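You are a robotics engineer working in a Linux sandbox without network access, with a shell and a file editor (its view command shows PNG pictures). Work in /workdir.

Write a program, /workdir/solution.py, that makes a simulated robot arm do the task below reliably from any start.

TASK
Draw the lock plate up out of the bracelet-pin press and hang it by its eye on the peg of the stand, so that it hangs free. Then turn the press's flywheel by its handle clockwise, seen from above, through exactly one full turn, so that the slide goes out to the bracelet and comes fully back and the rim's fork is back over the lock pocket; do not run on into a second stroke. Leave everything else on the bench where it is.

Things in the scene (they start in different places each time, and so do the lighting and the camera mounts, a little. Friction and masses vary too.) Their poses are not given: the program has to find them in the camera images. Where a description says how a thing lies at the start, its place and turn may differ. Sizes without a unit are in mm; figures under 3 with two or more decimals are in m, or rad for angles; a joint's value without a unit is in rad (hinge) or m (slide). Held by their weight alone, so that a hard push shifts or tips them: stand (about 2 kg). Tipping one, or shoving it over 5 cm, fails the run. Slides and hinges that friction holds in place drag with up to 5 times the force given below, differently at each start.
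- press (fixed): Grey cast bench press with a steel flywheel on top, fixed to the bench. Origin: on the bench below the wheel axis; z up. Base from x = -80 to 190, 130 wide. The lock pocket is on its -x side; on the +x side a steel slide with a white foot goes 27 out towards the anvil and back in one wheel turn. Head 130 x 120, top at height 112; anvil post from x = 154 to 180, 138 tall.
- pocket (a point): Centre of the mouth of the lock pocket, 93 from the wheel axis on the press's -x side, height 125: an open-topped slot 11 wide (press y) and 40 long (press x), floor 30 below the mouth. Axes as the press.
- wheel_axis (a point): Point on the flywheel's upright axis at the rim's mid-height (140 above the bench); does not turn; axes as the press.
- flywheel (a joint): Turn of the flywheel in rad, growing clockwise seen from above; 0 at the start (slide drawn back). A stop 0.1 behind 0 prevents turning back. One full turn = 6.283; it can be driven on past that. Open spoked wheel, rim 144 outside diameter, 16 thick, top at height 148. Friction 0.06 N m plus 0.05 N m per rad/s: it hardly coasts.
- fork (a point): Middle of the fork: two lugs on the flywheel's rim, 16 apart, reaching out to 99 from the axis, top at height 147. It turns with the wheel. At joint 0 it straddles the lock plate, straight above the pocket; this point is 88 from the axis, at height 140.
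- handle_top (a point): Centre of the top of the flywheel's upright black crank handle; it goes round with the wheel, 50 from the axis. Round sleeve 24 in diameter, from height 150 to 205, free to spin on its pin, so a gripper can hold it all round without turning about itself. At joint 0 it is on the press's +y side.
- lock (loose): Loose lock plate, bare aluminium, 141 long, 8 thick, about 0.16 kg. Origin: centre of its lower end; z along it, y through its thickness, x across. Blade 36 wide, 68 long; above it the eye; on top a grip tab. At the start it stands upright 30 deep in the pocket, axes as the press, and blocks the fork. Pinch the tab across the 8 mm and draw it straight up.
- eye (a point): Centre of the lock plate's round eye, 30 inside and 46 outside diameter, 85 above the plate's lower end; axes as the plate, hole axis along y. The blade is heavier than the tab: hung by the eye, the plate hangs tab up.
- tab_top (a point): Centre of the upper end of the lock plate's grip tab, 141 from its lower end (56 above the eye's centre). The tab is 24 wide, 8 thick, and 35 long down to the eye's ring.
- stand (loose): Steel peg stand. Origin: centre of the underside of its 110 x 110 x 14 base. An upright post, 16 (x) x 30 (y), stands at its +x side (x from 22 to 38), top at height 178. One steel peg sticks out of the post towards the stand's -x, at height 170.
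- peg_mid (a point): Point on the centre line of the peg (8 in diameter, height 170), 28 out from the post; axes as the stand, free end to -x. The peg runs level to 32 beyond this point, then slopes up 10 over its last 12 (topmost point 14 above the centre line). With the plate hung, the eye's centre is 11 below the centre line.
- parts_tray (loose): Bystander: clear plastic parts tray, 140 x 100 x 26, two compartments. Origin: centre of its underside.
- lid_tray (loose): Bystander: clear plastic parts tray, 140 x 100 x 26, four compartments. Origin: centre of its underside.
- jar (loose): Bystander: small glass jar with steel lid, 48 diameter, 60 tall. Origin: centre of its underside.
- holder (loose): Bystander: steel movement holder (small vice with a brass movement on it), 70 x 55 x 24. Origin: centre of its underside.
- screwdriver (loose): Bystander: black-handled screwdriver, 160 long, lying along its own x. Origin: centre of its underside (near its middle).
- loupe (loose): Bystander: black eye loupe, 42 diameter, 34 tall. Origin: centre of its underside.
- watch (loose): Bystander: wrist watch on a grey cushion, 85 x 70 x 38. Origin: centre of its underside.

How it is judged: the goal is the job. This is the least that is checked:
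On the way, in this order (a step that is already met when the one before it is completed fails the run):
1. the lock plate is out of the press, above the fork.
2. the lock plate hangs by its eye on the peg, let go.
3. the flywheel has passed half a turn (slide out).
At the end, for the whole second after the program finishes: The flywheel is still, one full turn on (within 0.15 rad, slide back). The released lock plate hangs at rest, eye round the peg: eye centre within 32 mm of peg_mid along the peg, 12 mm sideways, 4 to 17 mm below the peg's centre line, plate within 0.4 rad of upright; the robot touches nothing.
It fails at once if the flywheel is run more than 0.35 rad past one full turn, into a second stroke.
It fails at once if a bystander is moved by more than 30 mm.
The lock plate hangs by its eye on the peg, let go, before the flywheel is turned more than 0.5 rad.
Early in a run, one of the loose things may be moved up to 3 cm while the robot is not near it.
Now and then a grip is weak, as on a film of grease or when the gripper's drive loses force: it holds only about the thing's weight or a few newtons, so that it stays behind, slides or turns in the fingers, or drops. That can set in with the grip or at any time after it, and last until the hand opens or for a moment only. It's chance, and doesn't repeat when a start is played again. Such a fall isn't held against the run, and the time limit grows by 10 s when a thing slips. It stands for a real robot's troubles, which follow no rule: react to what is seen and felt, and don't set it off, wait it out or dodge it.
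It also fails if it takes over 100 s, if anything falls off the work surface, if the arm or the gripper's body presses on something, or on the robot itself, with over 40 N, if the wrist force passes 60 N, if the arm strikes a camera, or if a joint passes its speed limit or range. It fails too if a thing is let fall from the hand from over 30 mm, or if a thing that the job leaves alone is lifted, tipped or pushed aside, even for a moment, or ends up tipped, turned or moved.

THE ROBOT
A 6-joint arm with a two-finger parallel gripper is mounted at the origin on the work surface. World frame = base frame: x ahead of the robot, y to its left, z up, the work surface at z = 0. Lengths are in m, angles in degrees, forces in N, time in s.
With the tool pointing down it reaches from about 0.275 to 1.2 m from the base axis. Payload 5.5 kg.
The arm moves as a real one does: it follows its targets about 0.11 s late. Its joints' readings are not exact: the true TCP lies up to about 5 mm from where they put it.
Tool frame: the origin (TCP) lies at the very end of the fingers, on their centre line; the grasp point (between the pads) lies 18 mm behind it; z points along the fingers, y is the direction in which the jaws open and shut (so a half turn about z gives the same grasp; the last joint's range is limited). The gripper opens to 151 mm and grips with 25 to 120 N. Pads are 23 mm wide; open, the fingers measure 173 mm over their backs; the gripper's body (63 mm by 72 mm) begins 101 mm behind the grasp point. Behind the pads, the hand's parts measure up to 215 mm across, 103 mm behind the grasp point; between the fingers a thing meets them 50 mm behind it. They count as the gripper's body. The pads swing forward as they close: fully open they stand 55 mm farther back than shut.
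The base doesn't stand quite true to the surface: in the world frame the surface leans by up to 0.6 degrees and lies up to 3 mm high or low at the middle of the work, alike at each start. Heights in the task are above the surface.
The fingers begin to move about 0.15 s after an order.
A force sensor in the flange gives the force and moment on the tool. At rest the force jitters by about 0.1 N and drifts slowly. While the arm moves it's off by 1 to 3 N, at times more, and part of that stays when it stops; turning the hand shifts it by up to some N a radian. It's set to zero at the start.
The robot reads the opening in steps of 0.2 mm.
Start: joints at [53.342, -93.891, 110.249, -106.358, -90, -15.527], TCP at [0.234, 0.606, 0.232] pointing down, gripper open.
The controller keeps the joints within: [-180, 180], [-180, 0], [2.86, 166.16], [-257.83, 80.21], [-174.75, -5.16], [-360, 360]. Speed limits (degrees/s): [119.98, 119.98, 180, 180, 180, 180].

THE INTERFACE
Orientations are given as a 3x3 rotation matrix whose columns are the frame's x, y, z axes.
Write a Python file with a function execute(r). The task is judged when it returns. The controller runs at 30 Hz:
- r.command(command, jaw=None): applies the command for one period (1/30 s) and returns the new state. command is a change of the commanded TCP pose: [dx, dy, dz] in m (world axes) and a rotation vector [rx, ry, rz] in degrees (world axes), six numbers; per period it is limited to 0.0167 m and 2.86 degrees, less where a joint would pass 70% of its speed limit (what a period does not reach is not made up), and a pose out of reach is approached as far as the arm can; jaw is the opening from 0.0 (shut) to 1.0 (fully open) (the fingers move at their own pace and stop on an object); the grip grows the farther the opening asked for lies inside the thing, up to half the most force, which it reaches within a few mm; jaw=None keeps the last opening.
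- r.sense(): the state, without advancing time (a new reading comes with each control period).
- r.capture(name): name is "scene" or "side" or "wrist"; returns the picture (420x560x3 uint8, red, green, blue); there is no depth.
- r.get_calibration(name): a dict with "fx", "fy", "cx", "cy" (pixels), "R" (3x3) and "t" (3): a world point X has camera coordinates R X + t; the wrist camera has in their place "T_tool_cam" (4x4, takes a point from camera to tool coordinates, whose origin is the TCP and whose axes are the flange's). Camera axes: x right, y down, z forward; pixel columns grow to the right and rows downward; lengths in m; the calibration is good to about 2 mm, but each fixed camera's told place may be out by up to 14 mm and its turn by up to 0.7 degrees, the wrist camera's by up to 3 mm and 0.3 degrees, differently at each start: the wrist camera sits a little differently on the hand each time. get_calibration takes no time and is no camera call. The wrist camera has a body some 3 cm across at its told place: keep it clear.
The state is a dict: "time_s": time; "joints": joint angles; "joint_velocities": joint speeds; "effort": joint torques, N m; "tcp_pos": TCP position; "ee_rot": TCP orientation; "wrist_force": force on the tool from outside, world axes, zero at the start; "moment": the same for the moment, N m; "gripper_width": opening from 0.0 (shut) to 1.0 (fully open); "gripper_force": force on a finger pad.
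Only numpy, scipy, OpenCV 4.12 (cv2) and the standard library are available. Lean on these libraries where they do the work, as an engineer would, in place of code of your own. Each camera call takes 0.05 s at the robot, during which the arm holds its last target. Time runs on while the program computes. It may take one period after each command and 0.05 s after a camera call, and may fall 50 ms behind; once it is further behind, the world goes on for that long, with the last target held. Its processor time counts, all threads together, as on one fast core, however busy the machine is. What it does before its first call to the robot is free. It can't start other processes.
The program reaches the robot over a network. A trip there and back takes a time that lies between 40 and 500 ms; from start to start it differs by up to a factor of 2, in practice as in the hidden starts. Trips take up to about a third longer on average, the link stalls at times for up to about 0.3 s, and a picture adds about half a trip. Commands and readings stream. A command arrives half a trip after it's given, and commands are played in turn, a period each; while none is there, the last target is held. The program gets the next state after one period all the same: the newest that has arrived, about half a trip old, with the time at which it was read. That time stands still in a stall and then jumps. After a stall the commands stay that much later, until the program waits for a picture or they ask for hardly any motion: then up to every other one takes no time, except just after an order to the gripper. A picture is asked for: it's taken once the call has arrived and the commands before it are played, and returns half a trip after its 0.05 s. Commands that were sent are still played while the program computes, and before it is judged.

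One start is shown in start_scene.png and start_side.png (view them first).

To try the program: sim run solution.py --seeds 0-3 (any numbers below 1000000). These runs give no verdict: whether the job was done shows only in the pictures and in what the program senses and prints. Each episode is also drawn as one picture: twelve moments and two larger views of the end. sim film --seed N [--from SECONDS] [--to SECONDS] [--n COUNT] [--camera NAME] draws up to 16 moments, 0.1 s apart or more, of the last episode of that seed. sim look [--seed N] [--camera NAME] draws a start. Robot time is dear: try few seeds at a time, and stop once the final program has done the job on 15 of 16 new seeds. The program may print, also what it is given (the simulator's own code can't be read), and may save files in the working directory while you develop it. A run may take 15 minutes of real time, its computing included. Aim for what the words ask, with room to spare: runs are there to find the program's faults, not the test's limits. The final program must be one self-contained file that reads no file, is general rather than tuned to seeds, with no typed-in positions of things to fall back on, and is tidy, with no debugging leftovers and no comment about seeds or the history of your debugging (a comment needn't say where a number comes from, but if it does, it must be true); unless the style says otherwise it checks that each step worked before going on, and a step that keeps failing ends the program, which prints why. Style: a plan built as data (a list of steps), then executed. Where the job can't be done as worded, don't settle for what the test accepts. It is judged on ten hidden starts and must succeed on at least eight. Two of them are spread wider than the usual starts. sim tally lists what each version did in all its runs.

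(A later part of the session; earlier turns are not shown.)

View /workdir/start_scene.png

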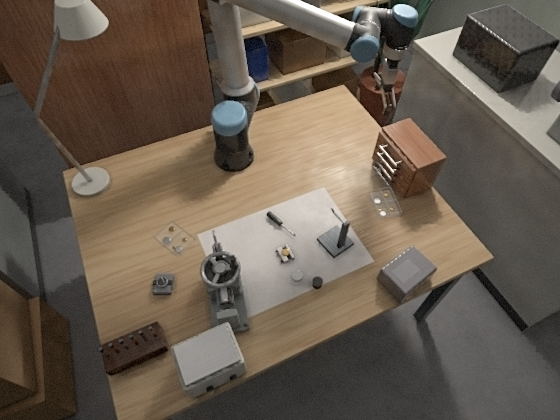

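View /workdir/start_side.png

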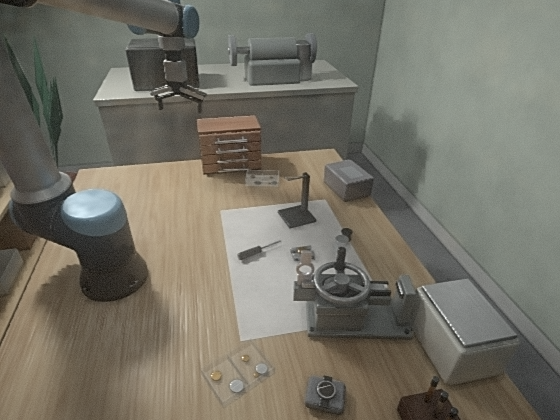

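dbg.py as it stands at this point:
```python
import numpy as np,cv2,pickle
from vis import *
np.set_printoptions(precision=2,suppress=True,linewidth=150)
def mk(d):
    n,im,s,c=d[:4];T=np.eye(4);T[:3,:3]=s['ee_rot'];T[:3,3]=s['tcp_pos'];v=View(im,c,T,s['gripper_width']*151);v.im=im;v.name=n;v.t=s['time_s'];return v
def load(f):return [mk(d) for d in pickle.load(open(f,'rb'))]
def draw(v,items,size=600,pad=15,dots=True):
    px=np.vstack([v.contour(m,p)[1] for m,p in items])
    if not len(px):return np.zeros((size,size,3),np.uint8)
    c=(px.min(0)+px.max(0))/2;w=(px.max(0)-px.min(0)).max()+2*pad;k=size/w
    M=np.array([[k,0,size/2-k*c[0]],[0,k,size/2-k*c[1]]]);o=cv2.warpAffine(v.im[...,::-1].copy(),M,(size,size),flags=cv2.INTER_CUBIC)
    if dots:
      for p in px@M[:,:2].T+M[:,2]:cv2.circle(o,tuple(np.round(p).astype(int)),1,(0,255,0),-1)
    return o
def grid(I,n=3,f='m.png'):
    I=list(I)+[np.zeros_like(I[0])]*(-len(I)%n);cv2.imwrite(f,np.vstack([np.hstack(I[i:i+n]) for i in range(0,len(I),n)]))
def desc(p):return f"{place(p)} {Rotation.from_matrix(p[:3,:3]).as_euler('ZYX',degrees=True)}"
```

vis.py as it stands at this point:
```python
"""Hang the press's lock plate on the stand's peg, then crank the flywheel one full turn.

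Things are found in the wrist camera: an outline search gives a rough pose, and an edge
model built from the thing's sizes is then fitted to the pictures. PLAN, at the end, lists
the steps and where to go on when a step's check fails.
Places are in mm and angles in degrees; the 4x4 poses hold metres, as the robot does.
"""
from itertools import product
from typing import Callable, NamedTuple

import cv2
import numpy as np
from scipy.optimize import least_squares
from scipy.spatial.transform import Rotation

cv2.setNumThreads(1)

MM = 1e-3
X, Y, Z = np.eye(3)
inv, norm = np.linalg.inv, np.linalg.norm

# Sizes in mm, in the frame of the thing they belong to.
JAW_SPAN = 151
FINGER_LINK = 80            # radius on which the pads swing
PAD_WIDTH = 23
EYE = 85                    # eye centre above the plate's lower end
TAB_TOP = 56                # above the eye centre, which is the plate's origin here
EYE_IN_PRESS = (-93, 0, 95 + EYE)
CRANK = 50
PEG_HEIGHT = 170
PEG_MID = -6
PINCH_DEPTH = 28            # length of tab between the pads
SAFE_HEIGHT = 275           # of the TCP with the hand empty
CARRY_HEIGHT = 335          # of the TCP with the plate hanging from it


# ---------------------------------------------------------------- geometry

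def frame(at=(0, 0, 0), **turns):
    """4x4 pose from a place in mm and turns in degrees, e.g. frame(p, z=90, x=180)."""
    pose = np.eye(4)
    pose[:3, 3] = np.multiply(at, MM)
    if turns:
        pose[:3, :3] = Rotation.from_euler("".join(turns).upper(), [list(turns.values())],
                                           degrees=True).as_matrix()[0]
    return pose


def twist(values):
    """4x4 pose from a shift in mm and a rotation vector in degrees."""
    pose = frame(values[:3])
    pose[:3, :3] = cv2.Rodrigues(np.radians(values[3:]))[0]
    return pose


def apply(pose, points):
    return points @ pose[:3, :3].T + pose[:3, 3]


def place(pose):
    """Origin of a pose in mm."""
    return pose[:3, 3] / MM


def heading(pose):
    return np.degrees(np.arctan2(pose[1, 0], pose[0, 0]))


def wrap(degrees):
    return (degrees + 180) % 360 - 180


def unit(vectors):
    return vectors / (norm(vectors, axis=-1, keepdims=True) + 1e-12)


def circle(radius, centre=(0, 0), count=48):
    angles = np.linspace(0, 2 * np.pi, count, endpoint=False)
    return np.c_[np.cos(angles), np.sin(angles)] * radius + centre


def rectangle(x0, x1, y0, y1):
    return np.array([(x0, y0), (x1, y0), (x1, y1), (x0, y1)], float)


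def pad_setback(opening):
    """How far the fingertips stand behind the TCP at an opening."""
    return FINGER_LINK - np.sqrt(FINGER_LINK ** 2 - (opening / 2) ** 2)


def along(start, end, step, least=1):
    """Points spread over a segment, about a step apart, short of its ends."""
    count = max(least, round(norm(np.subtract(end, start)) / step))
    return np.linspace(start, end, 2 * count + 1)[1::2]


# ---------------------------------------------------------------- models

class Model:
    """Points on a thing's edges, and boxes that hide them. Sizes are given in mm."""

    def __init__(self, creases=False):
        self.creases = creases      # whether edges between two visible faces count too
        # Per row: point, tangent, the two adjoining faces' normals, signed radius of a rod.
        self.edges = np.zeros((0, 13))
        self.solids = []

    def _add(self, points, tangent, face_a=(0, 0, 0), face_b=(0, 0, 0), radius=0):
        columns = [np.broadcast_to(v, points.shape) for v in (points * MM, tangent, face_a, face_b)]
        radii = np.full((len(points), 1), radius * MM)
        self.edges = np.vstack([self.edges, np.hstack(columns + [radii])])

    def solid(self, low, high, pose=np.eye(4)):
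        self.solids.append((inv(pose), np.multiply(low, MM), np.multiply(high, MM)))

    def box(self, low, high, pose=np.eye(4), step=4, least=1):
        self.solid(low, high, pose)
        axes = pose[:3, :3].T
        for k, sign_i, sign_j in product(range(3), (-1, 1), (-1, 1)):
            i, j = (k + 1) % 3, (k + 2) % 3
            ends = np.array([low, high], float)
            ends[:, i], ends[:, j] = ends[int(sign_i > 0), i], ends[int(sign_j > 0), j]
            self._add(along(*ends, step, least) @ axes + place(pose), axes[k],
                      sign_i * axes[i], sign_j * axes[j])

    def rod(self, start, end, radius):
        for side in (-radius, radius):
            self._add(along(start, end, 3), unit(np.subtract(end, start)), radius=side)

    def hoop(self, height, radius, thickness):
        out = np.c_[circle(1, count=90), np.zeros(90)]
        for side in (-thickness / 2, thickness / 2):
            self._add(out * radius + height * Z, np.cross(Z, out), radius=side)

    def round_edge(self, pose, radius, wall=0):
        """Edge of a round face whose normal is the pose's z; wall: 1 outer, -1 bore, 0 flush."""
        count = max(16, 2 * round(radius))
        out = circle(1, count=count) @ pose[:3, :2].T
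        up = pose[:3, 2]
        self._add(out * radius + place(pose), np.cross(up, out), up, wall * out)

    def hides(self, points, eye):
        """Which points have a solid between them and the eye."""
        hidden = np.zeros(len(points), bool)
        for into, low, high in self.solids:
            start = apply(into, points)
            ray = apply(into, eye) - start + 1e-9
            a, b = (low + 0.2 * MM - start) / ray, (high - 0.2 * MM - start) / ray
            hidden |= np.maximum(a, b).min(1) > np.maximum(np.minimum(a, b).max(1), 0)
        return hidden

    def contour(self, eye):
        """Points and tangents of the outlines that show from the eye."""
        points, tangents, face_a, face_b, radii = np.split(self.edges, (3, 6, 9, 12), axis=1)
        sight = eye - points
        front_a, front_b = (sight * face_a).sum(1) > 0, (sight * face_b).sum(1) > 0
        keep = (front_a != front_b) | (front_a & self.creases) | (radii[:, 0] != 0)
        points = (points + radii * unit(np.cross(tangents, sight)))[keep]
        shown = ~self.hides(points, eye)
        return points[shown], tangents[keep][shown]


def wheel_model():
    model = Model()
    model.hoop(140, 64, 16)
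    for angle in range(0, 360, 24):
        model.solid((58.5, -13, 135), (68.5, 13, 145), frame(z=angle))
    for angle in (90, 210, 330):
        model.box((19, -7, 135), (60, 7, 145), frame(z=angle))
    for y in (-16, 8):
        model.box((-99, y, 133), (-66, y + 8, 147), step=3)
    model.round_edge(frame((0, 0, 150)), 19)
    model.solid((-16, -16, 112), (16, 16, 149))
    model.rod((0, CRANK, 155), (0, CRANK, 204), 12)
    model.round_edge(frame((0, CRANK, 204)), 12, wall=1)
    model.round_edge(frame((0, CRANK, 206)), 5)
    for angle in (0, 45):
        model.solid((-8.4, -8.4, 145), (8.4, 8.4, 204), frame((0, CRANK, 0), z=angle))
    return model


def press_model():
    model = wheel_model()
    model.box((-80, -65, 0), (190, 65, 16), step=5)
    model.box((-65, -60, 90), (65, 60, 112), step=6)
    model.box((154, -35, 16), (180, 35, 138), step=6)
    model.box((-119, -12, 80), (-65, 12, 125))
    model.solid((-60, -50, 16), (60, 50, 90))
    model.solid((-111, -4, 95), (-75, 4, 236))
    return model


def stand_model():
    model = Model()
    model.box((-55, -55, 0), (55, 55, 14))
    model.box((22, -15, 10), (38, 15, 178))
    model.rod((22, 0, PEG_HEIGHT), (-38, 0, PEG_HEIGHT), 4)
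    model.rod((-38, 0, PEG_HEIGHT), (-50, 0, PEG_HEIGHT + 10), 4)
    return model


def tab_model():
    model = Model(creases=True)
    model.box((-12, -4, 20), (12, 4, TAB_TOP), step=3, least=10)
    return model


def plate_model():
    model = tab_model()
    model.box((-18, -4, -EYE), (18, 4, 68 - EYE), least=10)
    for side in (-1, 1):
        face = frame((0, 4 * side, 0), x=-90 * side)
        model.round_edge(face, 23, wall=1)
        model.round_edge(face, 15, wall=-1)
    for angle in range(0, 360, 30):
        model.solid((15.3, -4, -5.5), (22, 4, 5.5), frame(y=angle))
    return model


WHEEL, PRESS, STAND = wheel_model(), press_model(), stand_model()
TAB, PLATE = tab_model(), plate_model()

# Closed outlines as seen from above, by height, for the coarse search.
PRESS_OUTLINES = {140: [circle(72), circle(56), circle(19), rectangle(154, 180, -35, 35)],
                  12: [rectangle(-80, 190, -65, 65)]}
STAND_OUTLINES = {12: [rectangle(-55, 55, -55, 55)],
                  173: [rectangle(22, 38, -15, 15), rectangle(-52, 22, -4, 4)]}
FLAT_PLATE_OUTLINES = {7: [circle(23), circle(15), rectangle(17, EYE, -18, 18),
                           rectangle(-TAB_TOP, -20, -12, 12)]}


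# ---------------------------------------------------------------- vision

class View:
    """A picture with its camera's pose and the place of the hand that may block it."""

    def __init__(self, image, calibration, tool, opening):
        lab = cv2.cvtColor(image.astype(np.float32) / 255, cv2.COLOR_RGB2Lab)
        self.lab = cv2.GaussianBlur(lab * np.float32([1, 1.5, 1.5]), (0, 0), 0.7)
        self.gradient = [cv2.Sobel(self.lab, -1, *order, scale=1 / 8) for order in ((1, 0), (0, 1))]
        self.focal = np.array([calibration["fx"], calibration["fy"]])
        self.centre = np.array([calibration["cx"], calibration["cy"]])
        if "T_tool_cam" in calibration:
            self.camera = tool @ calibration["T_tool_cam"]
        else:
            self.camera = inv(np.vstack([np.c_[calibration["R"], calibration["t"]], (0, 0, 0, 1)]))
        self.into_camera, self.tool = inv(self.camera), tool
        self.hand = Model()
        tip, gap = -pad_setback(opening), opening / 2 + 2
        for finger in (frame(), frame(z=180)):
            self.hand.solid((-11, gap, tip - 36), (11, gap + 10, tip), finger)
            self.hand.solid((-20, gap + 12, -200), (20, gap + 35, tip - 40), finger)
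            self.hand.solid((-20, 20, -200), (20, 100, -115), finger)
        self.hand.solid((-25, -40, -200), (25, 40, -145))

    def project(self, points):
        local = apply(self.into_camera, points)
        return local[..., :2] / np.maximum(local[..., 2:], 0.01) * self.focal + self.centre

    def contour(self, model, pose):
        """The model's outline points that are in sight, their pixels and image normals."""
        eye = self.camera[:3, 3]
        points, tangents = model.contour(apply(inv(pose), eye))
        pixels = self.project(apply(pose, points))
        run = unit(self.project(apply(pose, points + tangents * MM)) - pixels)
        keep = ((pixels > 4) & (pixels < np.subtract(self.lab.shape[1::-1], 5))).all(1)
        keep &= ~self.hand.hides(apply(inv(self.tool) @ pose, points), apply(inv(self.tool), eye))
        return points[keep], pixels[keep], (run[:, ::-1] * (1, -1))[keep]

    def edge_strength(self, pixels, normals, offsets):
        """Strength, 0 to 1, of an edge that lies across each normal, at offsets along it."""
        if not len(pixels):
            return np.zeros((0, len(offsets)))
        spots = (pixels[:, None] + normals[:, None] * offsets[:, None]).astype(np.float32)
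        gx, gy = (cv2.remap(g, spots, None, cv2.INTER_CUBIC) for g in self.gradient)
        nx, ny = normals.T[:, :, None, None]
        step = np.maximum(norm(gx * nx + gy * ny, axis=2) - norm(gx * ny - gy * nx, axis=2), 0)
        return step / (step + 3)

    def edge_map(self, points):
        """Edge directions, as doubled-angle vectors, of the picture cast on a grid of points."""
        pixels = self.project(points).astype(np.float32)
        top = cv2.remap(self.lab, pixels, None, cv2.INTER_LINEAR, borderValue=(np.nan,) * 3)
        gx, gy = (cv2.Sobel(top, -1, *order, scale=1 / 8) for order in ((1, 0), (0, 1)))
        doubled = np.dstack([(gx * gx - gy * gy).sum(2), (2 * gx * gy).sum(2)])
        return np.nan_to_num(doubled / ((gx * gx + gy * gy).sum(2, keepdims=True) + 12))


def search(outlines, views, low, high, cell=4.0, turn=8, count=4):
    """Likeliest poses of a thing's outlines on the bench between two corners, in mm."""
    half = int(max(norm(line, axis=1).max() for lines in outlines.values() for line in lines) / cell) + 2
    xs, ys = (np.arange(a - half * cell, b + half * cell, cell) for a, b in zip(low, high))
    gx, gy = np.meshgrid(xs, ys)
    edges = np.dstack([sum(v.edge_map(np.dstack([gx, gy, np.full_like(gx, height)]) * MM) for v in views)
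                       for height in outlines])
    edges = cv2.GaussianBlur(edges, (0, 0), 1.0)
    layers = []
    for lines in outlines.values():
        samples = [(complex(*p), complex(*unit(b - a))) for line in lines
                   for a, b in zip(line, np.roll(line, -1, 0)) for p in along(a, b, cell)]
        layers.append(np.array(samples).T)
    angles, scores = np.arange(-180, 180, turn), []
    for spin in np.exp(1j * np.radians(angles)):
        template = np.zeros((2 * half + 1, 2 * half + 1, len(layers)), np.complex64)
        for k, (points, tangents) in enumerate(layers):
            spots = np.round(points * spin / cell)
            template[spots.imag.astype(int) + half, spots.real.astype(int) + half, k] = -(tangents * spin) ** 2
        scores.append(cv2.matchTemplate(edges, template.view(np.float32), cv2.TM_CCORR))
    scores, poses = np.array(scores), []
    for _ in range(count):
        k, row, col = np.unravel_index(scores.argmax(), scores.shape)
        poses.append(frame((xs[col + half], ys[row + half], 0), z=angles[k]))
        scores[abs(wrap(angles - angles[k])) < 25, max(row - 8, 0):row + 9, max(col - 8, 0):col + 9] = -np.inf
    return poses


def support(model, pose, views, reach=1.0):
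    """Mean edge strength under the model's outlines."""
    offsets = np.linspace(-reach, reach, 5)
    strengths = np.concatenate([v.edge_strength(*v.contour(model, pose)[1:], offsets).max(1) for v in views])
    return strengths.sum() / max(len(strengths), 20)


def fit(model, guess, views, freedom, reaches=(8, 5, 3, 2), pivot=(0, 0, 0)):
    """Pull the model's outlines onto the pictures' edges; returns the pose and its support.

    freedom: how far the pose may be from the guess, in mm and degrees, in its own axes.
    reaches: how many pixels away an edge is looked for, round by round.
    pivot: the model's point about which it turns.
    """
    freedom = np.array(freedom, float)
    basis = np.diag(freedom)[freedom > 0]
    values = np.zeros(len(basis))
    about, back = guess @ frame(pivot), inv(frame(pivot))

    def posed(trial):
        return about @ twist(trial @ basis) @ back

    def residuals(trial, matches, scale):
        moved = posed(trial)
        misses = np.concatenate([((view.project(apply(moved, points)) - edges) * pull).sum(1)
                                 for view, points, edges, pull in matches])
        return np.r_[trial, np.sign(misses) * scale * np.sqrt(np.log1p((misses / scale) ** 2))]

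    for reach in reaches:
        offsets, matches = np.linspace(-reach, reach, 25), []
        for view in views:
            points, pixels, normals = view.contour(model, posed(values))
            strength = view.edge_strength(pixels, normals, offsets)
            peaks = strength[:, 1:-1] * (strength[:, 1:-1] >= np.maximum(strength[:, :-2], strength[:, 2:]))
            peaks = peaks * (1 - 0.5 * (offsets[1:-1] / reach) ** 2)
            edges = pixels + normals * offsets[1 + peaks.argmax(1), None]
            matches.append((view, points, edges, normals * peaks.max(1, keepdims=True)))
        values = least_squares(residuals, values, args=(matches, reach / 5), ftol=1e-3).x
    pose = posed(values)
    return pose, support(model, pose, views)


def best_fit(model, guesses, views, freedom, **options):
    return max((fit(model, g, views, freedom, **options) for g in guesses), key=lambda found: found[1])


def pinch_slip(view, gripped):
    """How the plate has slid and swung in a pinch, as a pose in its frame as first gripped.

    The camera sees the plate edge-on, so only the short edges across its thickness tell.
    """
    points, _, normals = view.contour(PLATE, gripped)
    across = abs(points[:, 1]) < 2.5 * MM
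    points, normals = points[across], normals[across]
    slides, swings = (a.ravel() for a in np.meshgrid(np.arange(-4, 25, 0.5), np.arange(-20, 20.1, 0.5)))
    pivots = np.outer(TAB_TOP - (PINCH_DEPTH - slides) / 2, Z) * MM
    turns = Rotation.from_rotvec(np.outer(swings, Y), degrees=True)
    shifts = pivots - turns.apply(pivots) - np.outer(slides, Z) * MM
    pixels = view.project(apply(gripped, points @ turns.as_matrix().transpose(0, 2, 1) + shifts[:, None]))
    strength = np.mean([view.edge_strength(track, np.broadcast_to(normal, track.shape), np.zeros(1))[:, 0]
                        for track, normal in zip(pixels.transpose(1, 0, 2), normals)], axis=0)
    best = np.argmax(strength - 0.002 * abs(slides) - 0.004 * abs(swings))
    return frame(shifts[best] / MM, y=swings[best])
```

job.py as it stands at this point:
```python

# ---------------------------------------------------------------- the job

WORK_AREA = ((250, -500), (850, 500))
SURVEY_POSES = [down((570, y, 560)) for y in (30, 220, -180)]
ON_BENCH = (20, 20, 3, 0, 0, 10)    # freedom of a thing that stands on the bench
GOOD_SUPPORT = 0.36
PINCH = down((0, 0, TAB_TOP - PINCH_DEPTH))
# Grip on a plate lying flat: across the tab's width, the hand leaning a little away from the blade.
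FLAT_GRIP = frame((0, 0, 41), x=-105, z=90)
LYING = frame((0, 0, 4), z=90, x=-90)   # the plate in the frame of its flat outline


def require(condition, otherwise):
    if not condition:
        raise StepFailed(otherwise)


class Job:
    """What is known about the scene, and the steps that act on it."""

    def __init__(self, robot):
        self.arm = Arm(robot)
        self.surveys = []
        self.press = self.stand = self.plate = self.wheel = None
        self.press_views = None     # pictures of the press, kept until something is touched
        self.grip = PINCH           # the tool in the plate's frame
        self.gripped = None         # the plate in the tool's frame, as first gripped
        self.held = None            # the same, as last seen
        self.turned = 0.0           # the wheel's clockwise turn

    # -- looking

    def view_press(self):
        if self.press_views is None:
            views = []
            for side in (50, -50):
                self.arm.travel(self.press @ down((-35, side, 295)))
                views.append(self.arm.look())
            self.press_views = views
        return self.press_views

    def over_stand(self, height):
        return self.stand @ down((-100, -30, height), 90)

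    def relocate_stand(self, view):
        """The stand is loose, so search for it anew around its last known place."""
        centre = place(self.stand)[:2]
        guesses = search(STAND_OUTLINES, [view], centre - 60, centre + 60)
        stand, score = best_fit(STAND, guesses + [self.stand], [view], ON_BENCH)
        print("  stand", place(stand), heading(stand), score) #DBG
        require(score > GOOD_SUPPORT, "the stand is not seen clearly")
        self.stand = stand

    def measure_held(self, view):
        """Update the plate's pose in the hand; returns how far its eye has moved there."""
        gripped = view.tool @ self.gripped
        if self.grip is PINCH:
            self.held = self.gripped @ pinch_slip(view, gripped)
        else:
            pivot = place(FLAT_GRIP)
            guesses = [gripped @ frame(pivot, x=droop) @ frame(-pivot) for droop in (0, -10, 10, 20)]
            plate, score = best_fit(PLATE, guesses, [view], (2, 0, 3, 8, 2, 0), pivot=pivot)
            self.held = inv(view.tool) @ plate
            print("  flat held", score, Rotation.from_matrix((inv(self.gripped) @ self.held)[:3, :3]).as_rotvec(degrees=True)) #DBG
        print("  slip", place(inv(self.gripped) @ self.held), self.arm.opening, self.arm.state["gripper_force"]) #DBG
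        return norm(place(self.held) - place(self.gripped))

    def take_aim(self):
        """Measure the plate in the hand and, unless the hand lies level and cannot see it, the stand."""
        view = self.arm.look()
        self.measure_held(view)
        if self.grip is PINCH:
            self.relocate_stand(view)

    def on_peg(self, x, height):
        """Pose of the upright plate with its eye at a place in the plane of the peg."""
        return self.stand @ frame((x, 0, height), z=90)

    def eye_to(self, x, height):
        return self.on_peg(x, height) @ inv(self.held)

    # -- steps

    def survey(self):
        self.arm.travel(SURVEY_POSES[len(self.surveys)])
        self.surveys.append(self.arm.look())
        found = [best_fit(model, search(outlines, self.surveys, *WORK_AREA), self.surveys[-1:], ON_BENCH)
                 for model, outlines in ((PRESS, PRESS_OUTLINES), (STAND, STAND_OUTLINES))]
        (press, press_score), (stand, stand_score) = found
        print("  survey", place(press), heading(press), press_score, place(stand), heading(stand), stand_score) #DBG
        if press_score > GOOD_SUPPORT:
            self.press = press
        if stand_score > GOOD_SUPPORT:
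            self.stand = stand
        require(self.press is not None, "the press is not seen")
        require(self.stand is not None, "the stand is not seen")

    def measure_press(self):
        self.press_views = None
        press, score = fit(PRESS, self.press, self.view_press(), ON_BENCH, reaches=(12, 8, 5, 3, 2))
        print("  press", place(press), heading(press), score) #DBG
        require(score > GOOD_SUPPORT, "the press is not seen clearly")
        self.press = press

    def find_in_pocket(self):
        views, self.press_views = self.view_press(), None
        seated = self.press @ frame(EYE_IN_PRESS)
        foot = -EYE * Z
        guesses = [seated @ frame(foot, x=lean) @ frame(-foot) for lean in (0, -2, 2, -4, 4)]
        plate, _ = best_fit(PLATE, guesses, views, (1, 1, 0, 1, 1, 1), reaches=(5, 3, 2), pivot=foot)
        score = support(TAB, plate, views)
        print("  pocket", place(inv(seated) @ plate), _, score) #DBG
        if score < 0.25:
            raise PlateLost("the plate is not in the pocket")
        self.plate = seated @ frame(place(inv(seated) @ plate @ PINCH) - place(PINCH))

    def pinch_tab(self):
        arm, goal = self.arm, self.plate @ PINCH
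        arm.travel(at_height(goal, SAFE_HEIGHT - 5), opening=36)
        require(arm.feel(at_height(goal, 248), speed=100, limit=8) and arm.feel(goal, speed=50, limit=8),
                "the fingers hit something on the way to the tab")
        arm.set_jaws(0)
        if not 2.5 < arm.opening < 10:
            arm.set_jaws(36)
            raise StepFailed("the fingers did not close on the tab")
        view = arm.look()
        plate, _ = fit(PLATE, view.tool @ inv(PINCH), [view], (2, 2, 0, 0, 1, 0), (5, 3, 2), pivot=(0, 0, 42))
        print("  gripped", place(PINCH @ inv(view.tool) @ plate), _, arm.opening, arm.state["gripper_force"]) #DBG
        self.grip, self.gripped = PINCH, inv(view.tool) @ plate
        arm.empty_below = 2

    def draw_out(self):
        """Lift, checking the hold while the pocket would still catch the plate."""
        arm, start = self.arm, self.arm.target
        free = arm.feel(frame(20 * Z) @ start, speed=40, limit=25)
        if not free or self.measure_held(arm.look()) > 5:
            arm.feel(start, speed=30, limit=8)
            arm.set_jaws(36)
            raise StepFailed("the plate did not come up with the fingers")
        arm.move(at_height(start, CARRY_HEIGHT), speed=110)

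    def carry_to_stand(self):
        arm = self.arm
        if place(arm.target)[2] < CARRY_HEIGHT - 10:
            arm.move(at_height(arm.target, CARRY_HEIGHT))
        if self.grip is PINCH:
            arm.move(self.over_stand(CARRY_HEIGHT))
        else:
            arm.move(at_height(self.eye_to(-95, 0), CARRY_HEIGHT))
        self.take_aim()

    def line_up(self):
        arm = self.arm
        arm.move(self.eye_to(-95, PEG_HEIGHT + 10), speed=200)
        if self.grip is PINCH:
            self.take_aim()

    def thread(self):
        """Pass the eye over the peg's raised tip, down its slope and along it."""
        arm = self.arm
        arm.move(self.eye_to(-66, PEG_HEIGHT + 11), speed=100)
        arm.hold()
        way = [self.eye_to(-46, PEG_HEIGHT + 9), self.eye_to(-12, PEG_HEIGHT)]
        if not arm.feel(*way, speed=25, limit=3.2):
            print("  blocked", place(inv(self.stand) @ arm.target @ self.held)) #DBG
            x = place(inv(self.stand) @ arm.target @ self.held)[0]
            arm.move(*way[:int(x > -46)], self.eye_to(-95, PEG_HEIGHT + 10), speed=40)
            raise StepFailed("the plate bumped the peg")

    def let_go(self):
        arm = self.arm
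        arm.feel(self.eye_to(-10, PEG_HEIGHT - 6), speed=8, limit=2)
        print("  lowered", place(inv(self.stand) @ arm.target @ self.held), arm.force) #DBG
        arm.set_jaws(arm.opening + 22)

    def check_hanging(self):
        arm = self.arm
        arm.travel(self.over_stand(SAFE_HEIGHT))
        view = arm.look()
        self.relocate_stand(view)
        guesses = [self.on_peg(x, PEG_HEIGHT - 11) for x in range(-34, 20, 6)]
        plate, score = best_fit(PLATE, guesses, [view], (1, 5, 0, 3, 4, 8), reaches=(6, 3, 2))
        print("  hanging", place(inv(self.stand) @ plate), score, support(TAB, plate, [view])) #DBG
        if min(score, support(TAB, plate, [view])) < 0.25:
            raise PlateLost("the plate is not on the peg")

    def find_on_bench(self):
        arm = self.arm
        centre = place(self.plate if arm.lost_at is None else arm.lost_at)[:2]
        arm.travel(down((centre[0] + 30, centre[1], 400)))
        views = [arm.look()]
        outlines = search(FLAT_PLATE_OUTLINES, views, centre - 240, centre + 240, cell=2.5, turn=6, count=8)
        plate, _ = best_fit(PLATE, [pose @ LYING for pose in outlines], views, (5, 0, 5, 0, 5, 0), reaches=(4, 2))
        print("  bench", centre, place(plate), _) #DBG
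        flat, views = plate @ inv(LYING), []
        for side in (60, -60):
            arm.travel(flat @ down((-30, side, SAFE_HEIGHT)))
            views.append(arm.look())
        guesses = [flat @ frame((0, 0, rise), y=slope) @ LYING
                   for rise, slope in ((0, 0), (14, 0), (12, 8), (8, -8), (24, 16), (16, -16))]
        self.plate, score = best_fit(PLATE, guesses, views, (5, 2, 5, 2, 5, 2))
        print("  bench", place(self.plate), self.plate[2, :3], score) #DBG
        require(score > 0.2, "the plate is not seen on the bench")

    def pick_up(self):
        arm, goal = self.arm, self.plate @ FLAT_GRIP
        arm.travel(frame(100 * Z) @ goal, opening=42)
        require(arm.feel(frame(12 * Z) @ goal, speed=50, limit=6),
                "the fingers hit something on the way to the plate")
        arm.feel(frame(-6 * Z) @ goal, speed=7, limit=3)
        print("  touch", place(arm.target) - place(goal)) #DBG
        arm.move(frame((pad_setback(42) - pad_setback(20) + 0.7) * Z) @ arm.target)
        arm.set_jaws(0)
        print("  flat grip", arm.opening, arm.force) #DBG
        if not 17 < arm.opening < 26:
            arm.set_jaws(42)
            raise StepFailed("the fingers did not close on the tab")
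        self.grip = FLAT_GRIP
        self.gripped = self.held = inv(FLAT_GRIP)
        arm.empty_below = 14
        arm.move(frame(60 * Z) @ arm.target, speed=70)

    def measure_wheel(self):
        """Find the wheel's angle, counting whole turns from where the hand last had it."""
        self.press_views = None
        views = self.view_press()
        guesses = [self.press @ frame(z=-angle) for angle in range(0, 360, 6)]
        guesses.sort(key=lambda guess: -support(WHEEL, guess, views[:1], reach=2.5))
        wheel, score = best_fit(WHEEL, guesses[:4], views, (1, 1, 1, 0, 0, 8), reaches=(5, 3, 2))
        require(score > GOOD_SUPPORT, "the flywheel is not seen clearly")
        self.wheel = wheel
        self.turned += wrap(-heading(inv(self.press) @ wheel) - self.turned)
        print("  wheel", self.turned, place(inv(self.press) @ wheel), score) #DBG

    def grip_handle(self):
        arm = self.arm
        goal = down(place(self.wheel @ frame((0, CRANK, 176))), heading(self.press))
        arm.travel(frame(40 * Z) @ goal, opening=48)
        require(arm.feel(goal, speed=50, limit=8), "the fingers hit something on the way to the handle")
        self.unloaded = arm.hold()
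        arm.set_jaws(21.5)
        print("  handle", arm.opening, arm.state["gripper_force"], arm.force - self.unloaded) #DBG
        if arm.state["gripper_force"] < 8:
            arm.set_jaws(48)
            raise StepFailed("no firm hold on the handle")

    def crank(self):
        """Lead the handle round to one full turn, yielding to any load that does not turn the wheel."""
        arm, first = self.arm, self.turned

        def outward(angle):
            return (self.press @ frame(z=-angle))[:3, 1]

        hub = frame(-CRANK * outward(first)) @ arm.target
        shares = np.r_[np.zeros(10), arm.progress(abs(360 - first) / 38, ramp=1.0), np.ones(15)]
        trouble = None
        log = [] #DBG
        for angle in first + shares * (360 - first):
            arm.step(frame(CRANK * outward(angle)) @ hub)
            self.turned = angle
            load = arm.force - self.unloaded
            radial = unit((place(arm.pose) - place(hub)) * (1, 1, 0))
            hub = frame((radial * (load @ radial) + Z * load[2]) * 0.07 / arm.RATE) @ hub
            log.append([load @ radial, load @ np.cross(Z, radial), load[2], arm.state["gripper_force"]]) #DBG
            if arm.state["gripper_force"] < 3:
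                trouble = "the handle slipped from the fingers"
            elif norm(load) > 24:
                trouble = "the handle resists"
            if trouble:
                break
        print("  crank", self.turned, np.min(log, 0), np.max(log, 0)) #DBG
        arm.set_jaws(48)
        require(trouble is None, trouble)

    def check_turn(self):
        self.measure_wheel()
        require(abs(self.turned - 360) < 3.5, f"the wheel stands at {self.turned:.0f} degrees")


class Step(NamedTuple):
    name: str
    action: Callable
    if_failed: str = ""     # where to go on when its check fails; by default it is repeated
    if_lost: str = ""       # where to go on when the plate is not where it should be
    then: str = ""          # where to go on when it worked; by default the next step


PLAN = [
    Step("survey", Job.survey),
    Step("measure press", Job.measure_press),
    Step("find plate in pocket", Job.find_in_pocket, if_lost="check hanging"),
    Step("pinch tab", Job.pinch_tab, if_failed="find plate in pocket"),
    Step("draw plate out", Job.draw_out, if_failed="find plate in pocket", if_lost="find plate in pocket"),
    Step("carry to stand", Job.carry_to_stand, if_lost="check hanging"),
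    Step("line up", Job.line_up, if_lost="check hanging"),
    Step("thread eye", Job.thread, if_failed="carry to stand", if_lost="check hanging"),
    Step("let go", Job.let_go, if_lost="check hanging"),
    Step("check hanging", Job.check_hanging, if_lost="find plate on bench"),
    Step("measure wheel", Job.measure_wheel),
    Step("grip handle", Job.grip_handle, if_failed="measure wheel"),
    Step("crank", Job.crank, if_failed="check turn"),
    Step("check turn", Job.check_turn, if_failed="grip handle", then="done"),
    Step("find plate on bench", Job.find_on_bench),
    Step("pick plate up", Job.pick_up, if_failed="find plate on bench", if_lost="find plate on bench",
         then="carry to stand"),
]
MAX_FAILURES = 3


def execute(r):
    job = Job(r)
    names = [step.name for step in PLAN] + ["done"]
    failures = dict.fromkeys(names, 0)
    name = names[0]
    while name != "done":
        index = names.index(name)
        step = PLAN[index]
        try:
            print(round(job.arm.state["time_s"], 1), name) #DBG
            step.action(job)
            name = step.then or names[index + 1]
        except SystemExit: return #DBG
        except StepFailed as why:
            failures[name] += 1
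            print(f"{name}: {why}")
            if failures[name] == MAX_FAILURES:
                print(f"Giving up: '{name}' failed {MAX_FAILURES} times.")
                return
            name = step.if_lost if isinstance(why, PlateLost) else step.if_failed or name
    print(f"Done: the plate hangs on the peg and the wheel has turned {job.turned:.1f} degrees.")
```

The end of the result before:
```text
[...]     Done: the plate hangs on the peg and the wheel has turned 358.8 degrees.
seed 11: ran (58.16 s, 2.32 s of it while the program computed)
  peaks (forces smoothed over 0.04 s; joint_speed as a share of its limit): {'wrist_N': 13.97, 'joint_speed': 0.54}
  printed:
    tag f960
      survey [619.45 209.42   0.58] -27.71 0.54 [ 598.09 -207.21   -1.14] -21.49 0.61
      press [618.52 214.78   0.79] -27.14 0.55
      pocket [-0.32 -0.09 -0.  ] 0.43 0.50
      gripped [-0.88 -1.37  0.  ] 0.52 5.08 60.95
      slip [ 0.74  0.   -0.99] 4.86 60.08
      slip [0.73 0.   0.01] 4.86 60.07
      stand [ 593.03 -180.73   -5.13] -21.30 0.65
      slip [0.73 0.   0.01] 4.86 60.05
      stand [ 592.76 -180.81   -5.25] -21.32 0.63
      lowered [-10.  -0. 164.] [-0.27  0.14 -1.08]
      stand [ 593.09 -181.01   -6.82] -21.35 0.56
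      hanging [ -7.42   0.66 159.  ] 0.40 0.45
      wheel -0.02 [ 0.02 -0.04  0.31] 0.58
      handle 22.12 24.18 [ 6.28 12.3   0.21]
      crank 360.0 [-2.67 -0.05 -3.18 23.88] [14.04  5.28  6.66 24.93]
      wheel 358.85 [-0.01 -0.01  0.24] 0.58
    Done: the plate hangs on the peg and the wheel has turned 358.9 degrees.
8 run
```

```bash
cd /workdir; cat > t6.py <<'E'
from dbg import *
I=[]
F=(20,20,3,0,0,10)
for t in '45a4 7fcb 5419 3857 f22c 87de a5bc 2b49 a04a 8980 7db0 f960'.split():
    V=load(f'data/{t}.pkl');H=inv(frame((0,0,28),x=180));v=V[3]
    R=[fit(PLATE,v.tool@H@frame((x,y,0)),[v],(2,2,0,0,1,0),(3,2),(0,0,42)) for y in (-3,-1.5,0,1.5,3) for x in(-2,0,2)]
    p,s=max(R,key=lambda r:r[1])
    S0=best_fit(STAND,search(STAND_OUTLINES,V[:1],(280,-480),(800,480)),V[:1],F)[0];c=place(S0)[:2]
    S=best_fit(STAND,search(STAND_OUTLINES,V[5:6],c-60,c+60),V[5:6],F)[0]
    J=best_fit(STAND,[S@frame((0,0,z)) for z in(-4,0,4)],V[5:7],F)
    K=best_fit(STAND,[S@frame((0,0,z)) for z in(-4,0,4)],V[5:7],(20,20,3,.3,.3,10))
    pg=lambda S:place(S@frame((-30,0,170))).round(1)
    print(t,place(inv(v.tool@H)@p)[:2],round(s,2),pg(S),pg(fit(STAND,S,V[6:7],F)[0]),pg(J[0]),round(J[1],2),pg(K[0]),round(K[1],2))
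    I.append(draw(V[6],[(STAND,K[0])],450))
grid(I,4)
E
OMP_NUM_THREADS=1 python3 t6.py
```

View /workdir/m.png

```text
45a4 [-0.79 -1.42] 0.47 [ 509.8 -131.6  167.4] [ 510.6 -131.   167.2] [ 510.5 -131.3  166.2] 0.6 [ 511.  -131.4  166.3] 0.61
7fcb [-0.13  1.63] 0.41 [590.1 177.7 169.2] [589.5 177.9 170.9] [589.8 177.7 170.1] 0.56 [590.3 177.  168.3] 0.56
5419 [-0.6  -1.27] 0.51 [534.7 -80.7 164.5] [534.1 -80.1 165.8] [534.2 -80.4 165.3] 0.64 [534.3 -80.7 164.5] 0.64
3857 [-0.01  0.13] 0.42 [ 525.1 -169.6  166.8] [ 525.5 -169.4  167.3] [ 525.5 -169.6  166.4] 0.62 [ 526.  -169.9  165.8] 0.62
f22c [-0.11  0.13] 0.42 [ 573.3 -256.3  163.6] [ 573.6 -256.1  163.5] [ 573.5 -256.5  162.2] 0.6 [ 573.8 -256.7  161.9] 0.6
87de [-1.52 -2.88] 0.44 [532.5 181.  169.5] [530.5 183.9 175.4] [532.6 180.6 167.9] 0.59 [532.4 180.3 167.4] 0.59
a5bc [ 0.44 -1.33] 0.47 [ 623.3 -133.9  166.5] [ 622.9 -133.6  168.2] [ 623.1 -133.8  167.3] 0.61 [ 623.3 -134.1  166.5] 0.61
2b49 [-0.47  0.27] 0.43 [518.7 132.  168.4] [519.  132.7 168.6] [519.1 132.4 168.2] 0.63 [519.3 132.  167.5] 0.62
a04a [-0.39  0.36] 0.46 [ 593.6 -227.4  164.3] [ 593.  -227.2  166.2] [ 593.3 -227.3  165.3] 0.64 [ 593.3 -227.6  164.8] 0.63
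8980 [-0.73 -2.67] 0.41 [428.9 127.6 168.1] [429.  127.3 169.4] [428.8 127.5 169.6] 0.59 [429.1 126.8 167.7] 0.59
7db0 [-0.49  1.5 ] 0.45 [ 580.3 -300.5  169.9] [ 579.2 -299.4  173.1] [ 580.4 -299.9  170.2] 0.53 [ 581.5 -300.   168.4] 0.54
f960 [-0.92 -1.55] 0.53 [ 565.1 -169.8  164.9] [ 564.8 -169.9  164.7] [ 565.  -169.9  164.1] 0.65 [ 564.6 -169.9  164.5] 0.64
```

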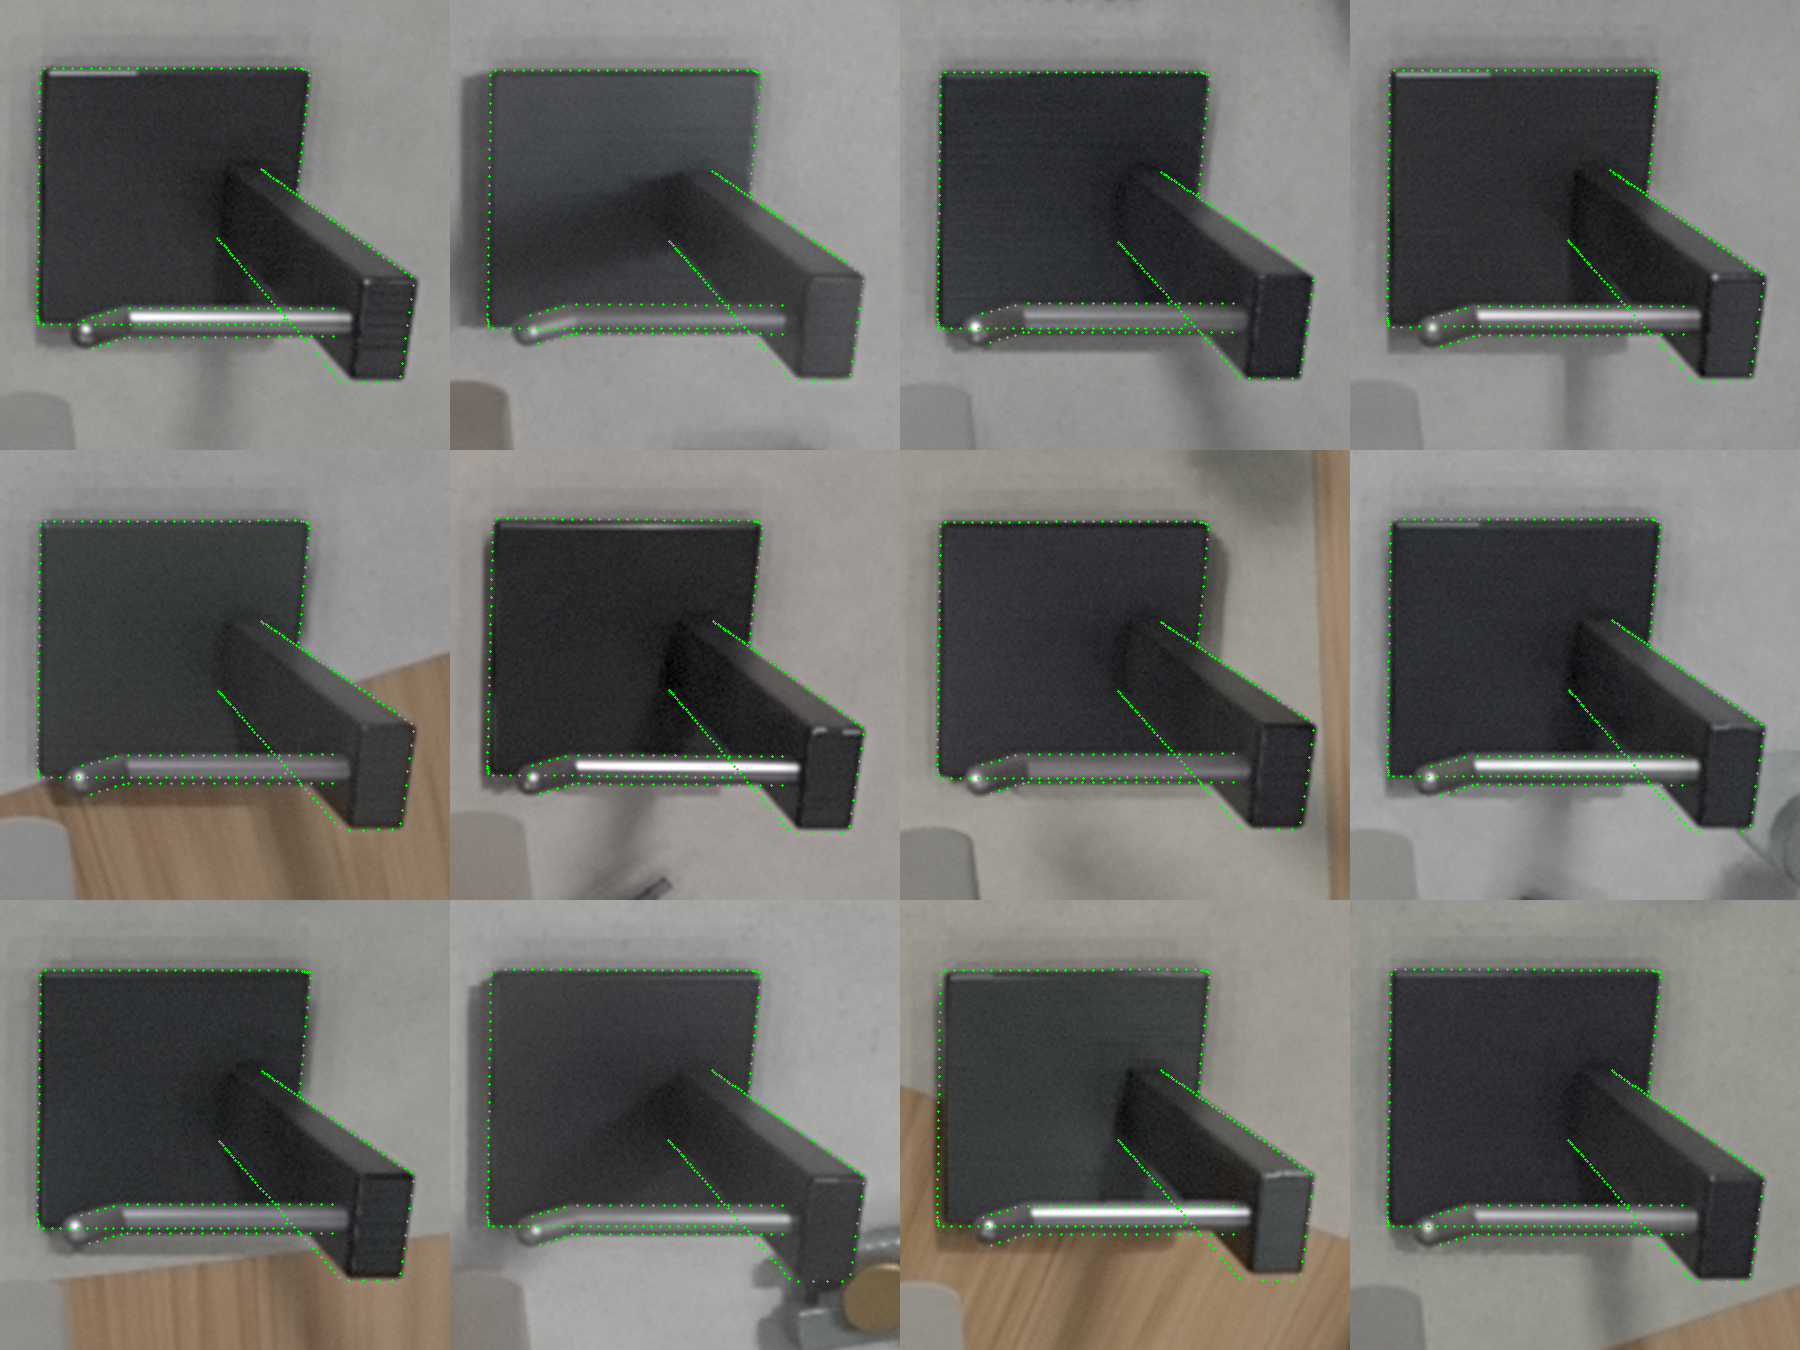

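```bash
cd /workdir; cat > t7.py <<'E'
from dbg import *
F=(20,20,3,0,0,10)
def sm(b):
    m=Model();m.box((-55+b,-55+b,b),(55-b,55-b,14-b));m.box((22+b,-15+b,10),(38-b,15-b,178-b));m.rod((22,0,170),(-38,0,170),4);m.rod((-38,0,170),(-50,0,180),4);return m
for t,z in zip('45a4 7fcb 5419 3857 87de 8980'.split(),(170.8,173.2,169.6,171.3,0,0)):
    V=load(f'data/{t}.pkl')
    S0=best_fit(STAND,search(STAND_OUTLINES,V[:1],(280,-480),(800,480)),V[:1],F)[0];c=place(S0)[:2]
    S=best_fit(STAND,search(STAND_OUTLINES,V[5:6],c-60,c+60),V[5:6],F)[0]
    R=[fit(sm(b),S,V[5:7],(20,20,3,.3,.3,10)) for b in (0,.4,.7,1)]
    print(t,z,[(round(float(place(p)[2]+170),1),round(float(s),3)) for p,s in R])
E
OMP_NUM_THREADS=1 python3 t7.py
```

```text
45a4 170.8 [(166.3, 0.606), (168.5, 0.625), (170.1, 0.63), (171.8, 0.629)]
7fcb 173.2 [(169.1, 0.556), (170.4, 0.569), (171.8, 0.572), (174.0, 0.573)]
5419 169.6 [(164.8, 0.643), (167.1, 0.642), (168.5, 0.644), (170.0, 0.644)]
3857 171.3 [(166.4, 0.616), (168.5, 0.63), (170.1, 0.634), (171.2, 0.638)]
87de 0 [(168.1, 0.587), (169.6, 0.602), (170.5, 0.607), (172.2, 0.607)]
8980 0 [(169.0, 0.58), (170.6, 0.602), (171.7, 0.606), (172.9, 0.608)]
```

```bash
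cd /workdir; python3 - <<'E'
def rep(a,b):
    global s
    assert a in s,a
    s=s.replace(a,b)
s=open('vis.py').read()
rep("""    model.box((-55, -55, 0), (55, 55, 14))
    model.box((22, -15, 10), (38, 15, 178))
""","""    bevel = 0.8     # rounded edges show a little inside the nominal size
    for low, high in (((-55, -55, 0), (55, 55, 14)), ((22, -15, 10), (38, 15, 178))):
        model.box(np.add(low, bevel), np.subtract(high, bevel))
""")
open('vis.py','w').write(s)
s=open('job.py').read()
rep('''        require(score > GOOD_SUPPORT, "the stand is not seen clearly")
        self.stand = stand
''','''        require(score > GOOD_SUPPORT, "the stand is not seen clearly")
        if norm(place(stand)[:2] - centre) > 6:
            self.stand_views = []
        self.stand_views = self.stand_views[-1:] + [view]
        self.stand, _ = fit(STAND, stand, self.stand_views, (20, 20, 3, 0, 0, 10))
        print("  stand", place(self.stand)) #DBG
''')
rep("(20, 20, 3, 0, 0, 10))","ON_BENCH)")
rep("        self.grip = PINCH  ","        self.stand_views = []       # the latest pictures of the stand in its present place\n        self.sight_error = 0.0      # how far along the jaw axis the camera misplaces things\n        self.grip = PINCH  ")
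rep("        self.turned = 0.0 ","        self.unloaded = None        # wrist force just before the handle was gripped\n        self.turned = 0.0 ")
rep('''        plate, _ = fit(PLATE, view.tool @ inv(PINCH), [view], (2, 2, 0, 0, 1, 0), (5, 3, 2), pivot=(0, 0, 42))
''','''        guesses = [view.tool @ inv(PINCH) @ frame((x, y, 0)) for x in (-2, 0, 2) for y in (-3, -1.5, 0, 1.5, 3)]
        plate, _ = best_fit(PLATE, guesses, [view], (2, 2, 0, 0, 1, 0), reaches=(3, 2), pivot=place(PINCH))
''')
rep("        arm.empty_below = 2\n","        self.sight_error = place(self.gripped)[1]\n        arm.empty_below = 2\n")
rep('''            raise StepFailed("the plate bumped the peg")''','''            self.stand_views = []
            raise StepFailed("the plate bumped the peg")''')
rep("self.eye_to(-66, PEG_HEIGHT + 11)","self.eye_to(-66, PEG_HEIGHT + 10)")
rep("self.eye_to(-46, PEG_HEIGHT + 9), self.eye_to(-12, PEG_HEIGHT)","self.eye_to(-46, PEG_HEIGHT + 7), self.eye_to(-12, PEG_HEIGHT - 2)")
rep("PEG_HEIGHT - 6), speed=8","PEG_HEIGHT - 8), speed=8")
a=s.index("    def grip_handle");b=s.index("    def crank")
s=s[:a]+'''    def grip_handle(self):
        """Take the handle lightly, stepping aside until both fingers bear on it alike."""
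        arm = self.arm
        goal = down(place(self.wheel @ frame((0, CRANK, 176))), heading(self.press))
        goal = goal @ frame(-self.sight_error * Y)
        arm.travel(frame(40 * Z) @ goal, opening=48)
        require(arm.feel(goal, speed=50, limit=8), "the fingers hit something on the way to the handle")
        self.unloaded = arm.hold()
        arm.set_jaws(21.5)
        for _ in range(3):
            print("  handle", arm.opening, arm.state["gripper_force"], arm.force - self.unloaded) #DBG
            push = (arm.force - self.unloaded) @ goal[:3, 1]
            if abs(push) < 5:
                break
            arm.feel(arm.target @ frame(push / GRIP_STIFFNESS * Y), speed=10, limit=45)
            arm.hold(0.4)
        if arm.state["gripper_force"] < 8:
            arm.set_jaws(48)
            raise StepFailed("no firm hold on the handle")

'''+s[b:]
rep("GOOD_SUPPORT = 0.36\n","GOOD_SUPPORT = 0.36\nGRIP_STIFFNESS = 9                  # N per mm, sideways, with the handle in the fingers\n")
open('job.py','w').write(s)
E
cat > inject.py <<'E'

_ex1=execute
def execute(r):
    st={'n':0,'done':False}
    class W:
        sense=staticmethod(r.sense);get_calibration=staticmethod(r.get_calibration);capture=staticmethod(r.capture)
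        def command(s,c,jaw=None):
            x=r.sense()
            if not st['done'] and x['gripper_force']>40 and (st['n'] or x['tcp_pos'][2]>.33):
                st['n']+=1
                if st['n']>WHEN(r):st['done']=True;st['k']=8;print('INJECT',x['time_s'],x['tcp_pos'])
            if st.get('k',0)>0:
                st['k']-=1;jaw=.08 if st['k'] else 0.
            return r.command(c,jaw)
    _ex1(W())
WHEN=lambda r:30+int(r.get_calibration('scene')['t'][0]*1e6)%70
E
cat vis.py arm.py job.py inject.py logtail.py > dev_drop.py; cat > show.sh <<'E'
sed -E 's/([0-9]\.[0-9]{2})[0-9]+/\1/g' $1
E
sim run dev_drop.py --seeds 9-10 > r2.txt; sh show.sh r2.txt
```

```text
seed 9: stopped at 28.49 s: the arm or the gripper's body pressed on something with over 40 N (28.49 s, 2.23 s of it while the program computed)
  peaks (forces smoothed over 0.04 s; joint_speed as a share of its limit): {'wrist_N': 67.84, 'joint_speed': 0.7}
  printed:
    tag 8980
    0.0 survey
      survey [ 611.53 -253.51    2.46] 15.69 0.48 [437.74 127.93   1.81] 23.43 0.54
    4.2 measure press
      press [ 610.04 -252.37    0.04] 15.94 0.48
    8.7 find plate in pocket
      pocket [ 0.01  0.38 -0.01] 0.41 0.54
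    8.7 pinch tab
      gripped [-0.64 -2.7   0.  ] 0.41 4.64 61.19
    13.2 draw plate out
      slip [1.46 0.   0.53] 4.64 60.35
    16.4 carry to stand
    INJECT 18.04 [ 0.39 -0.01  0.34]
      slip [-13.99   0.   -15.53] 0.0 0.0
      stand [455.17 140.04   3.52] 23.64 0.62
      stand [454.93 140.03   4.61]
    18.9 line up
    line up: the plate slipped out of the fingers
    19.1 check hanging
      stand [454.68 140.33   5.96] 23.61 0.60
      stand [454.76 140.19   5.55]
      hanging [ 13.69  -0.28 159.  ] 0.14 0.11
    check hanging: the plate is not on the peg
    20.4 find plate on bench
      bench [357.93  60.64] [259.79  42.22   4.  ] 0.55
      bench [258.67  42.59   6.69] [-0.01 -1.    0.  ] 0.57
    26.9 pick plate up
seed 10: ran (83.79 s, 3.01 s of it while the program computed)
  peaks (forces smoothed over 0.04 s; joint_speed as a share of its limit): {'wrist_N': 13.3, 'joint_speed': 0.56}
  printed:
    tag 7db0
    0.0 survey
      survey [505.68 191.96   1.36] -20.40 0.52 [ 605.98 -264.32    2.34] 19.49 0.61
    4.3 measure press
      press [506.02 194.8   -0.  ] -19.95 0.53
    9.2 find plate in pocket
      pocket [-0.49 -0.03 -0.  ] 0.45 0.55
    9.2 pinch tab
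      gripped [-0.5   1.48  0.  ] 0.45 5.08 60.79
    14.2 draw plate out
      slip [ 1.11  0.   -0.49] 5.08 60.00
    17.4 carry to stand
    INJECT 18.79 [ 0.46 -0.01  0.34]
    carry to stand: the plate slipped out of the fingers
    19.4 check hanging
      stand [ 609.5  -289.37    1.23] 19.72 0.55
      stand [ 609.21 -289.33    2.  ]
      hanging [ 14.26  -0.11 159.  ] 0.15 0.13
    check hanging: the plate is not on the peg
    20.9 find plate on bench
      bench [ 496.32 -189.47] [ 508.27 -271.14    4.  ] 0.55
      bench [ 508.4  -275.51    4.04] [-0. -1. -0.] 0.58
    28.6 pick plate up
      touch [ 0.  0. -6.]
      flat grip 18.80 [-2.17  0.6  11.9 ]
    39.5 carry to stand
      flat held 0.53 [ 0.99  0.91 -0.08]
      slip [ 0.87  0.35 -1.98] 18.58 61.73
    44.2 line up
    45.6 thread eye
    50.1 let go
      lowered [-10.   0. 162.] [-0.59  0.88  0.16]
    52.0 check hanging
      stand [ 608.02 -294.05    0.69] 26.94 0.52
      stand [ 608.69 -293.42   -1.54]
      hanging [ -8.81  -0.3  159.  ] 0.43 0.59
    55.8 measure wheel
      wheel -0.09 [-0.06 -0.04  0.08] 0.56
    60.7 grip handle
      handle 22.35 25.03 [-4.7  -5.26  6.91]
      handle 22.35 24.82 [-1.43 -0.7   4.07]
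    66.3 crank
      crank 360.0 [-1.18  0.37 -5.87 24.3 ] [ 5.5   6.01  6.35 25.61]
    78.3 check turn
      wheel 358.74 [0.02 0.   0.2 ] 0.56
    Done: the plate hangs on the peg and the wheel has turned 358.7 degrees.
seed 9 drawn, picture: /workdir/pics/film_18_9.png
seed 10 drawn, picture: /workdir/pics/film_18_10.png
2 run
```

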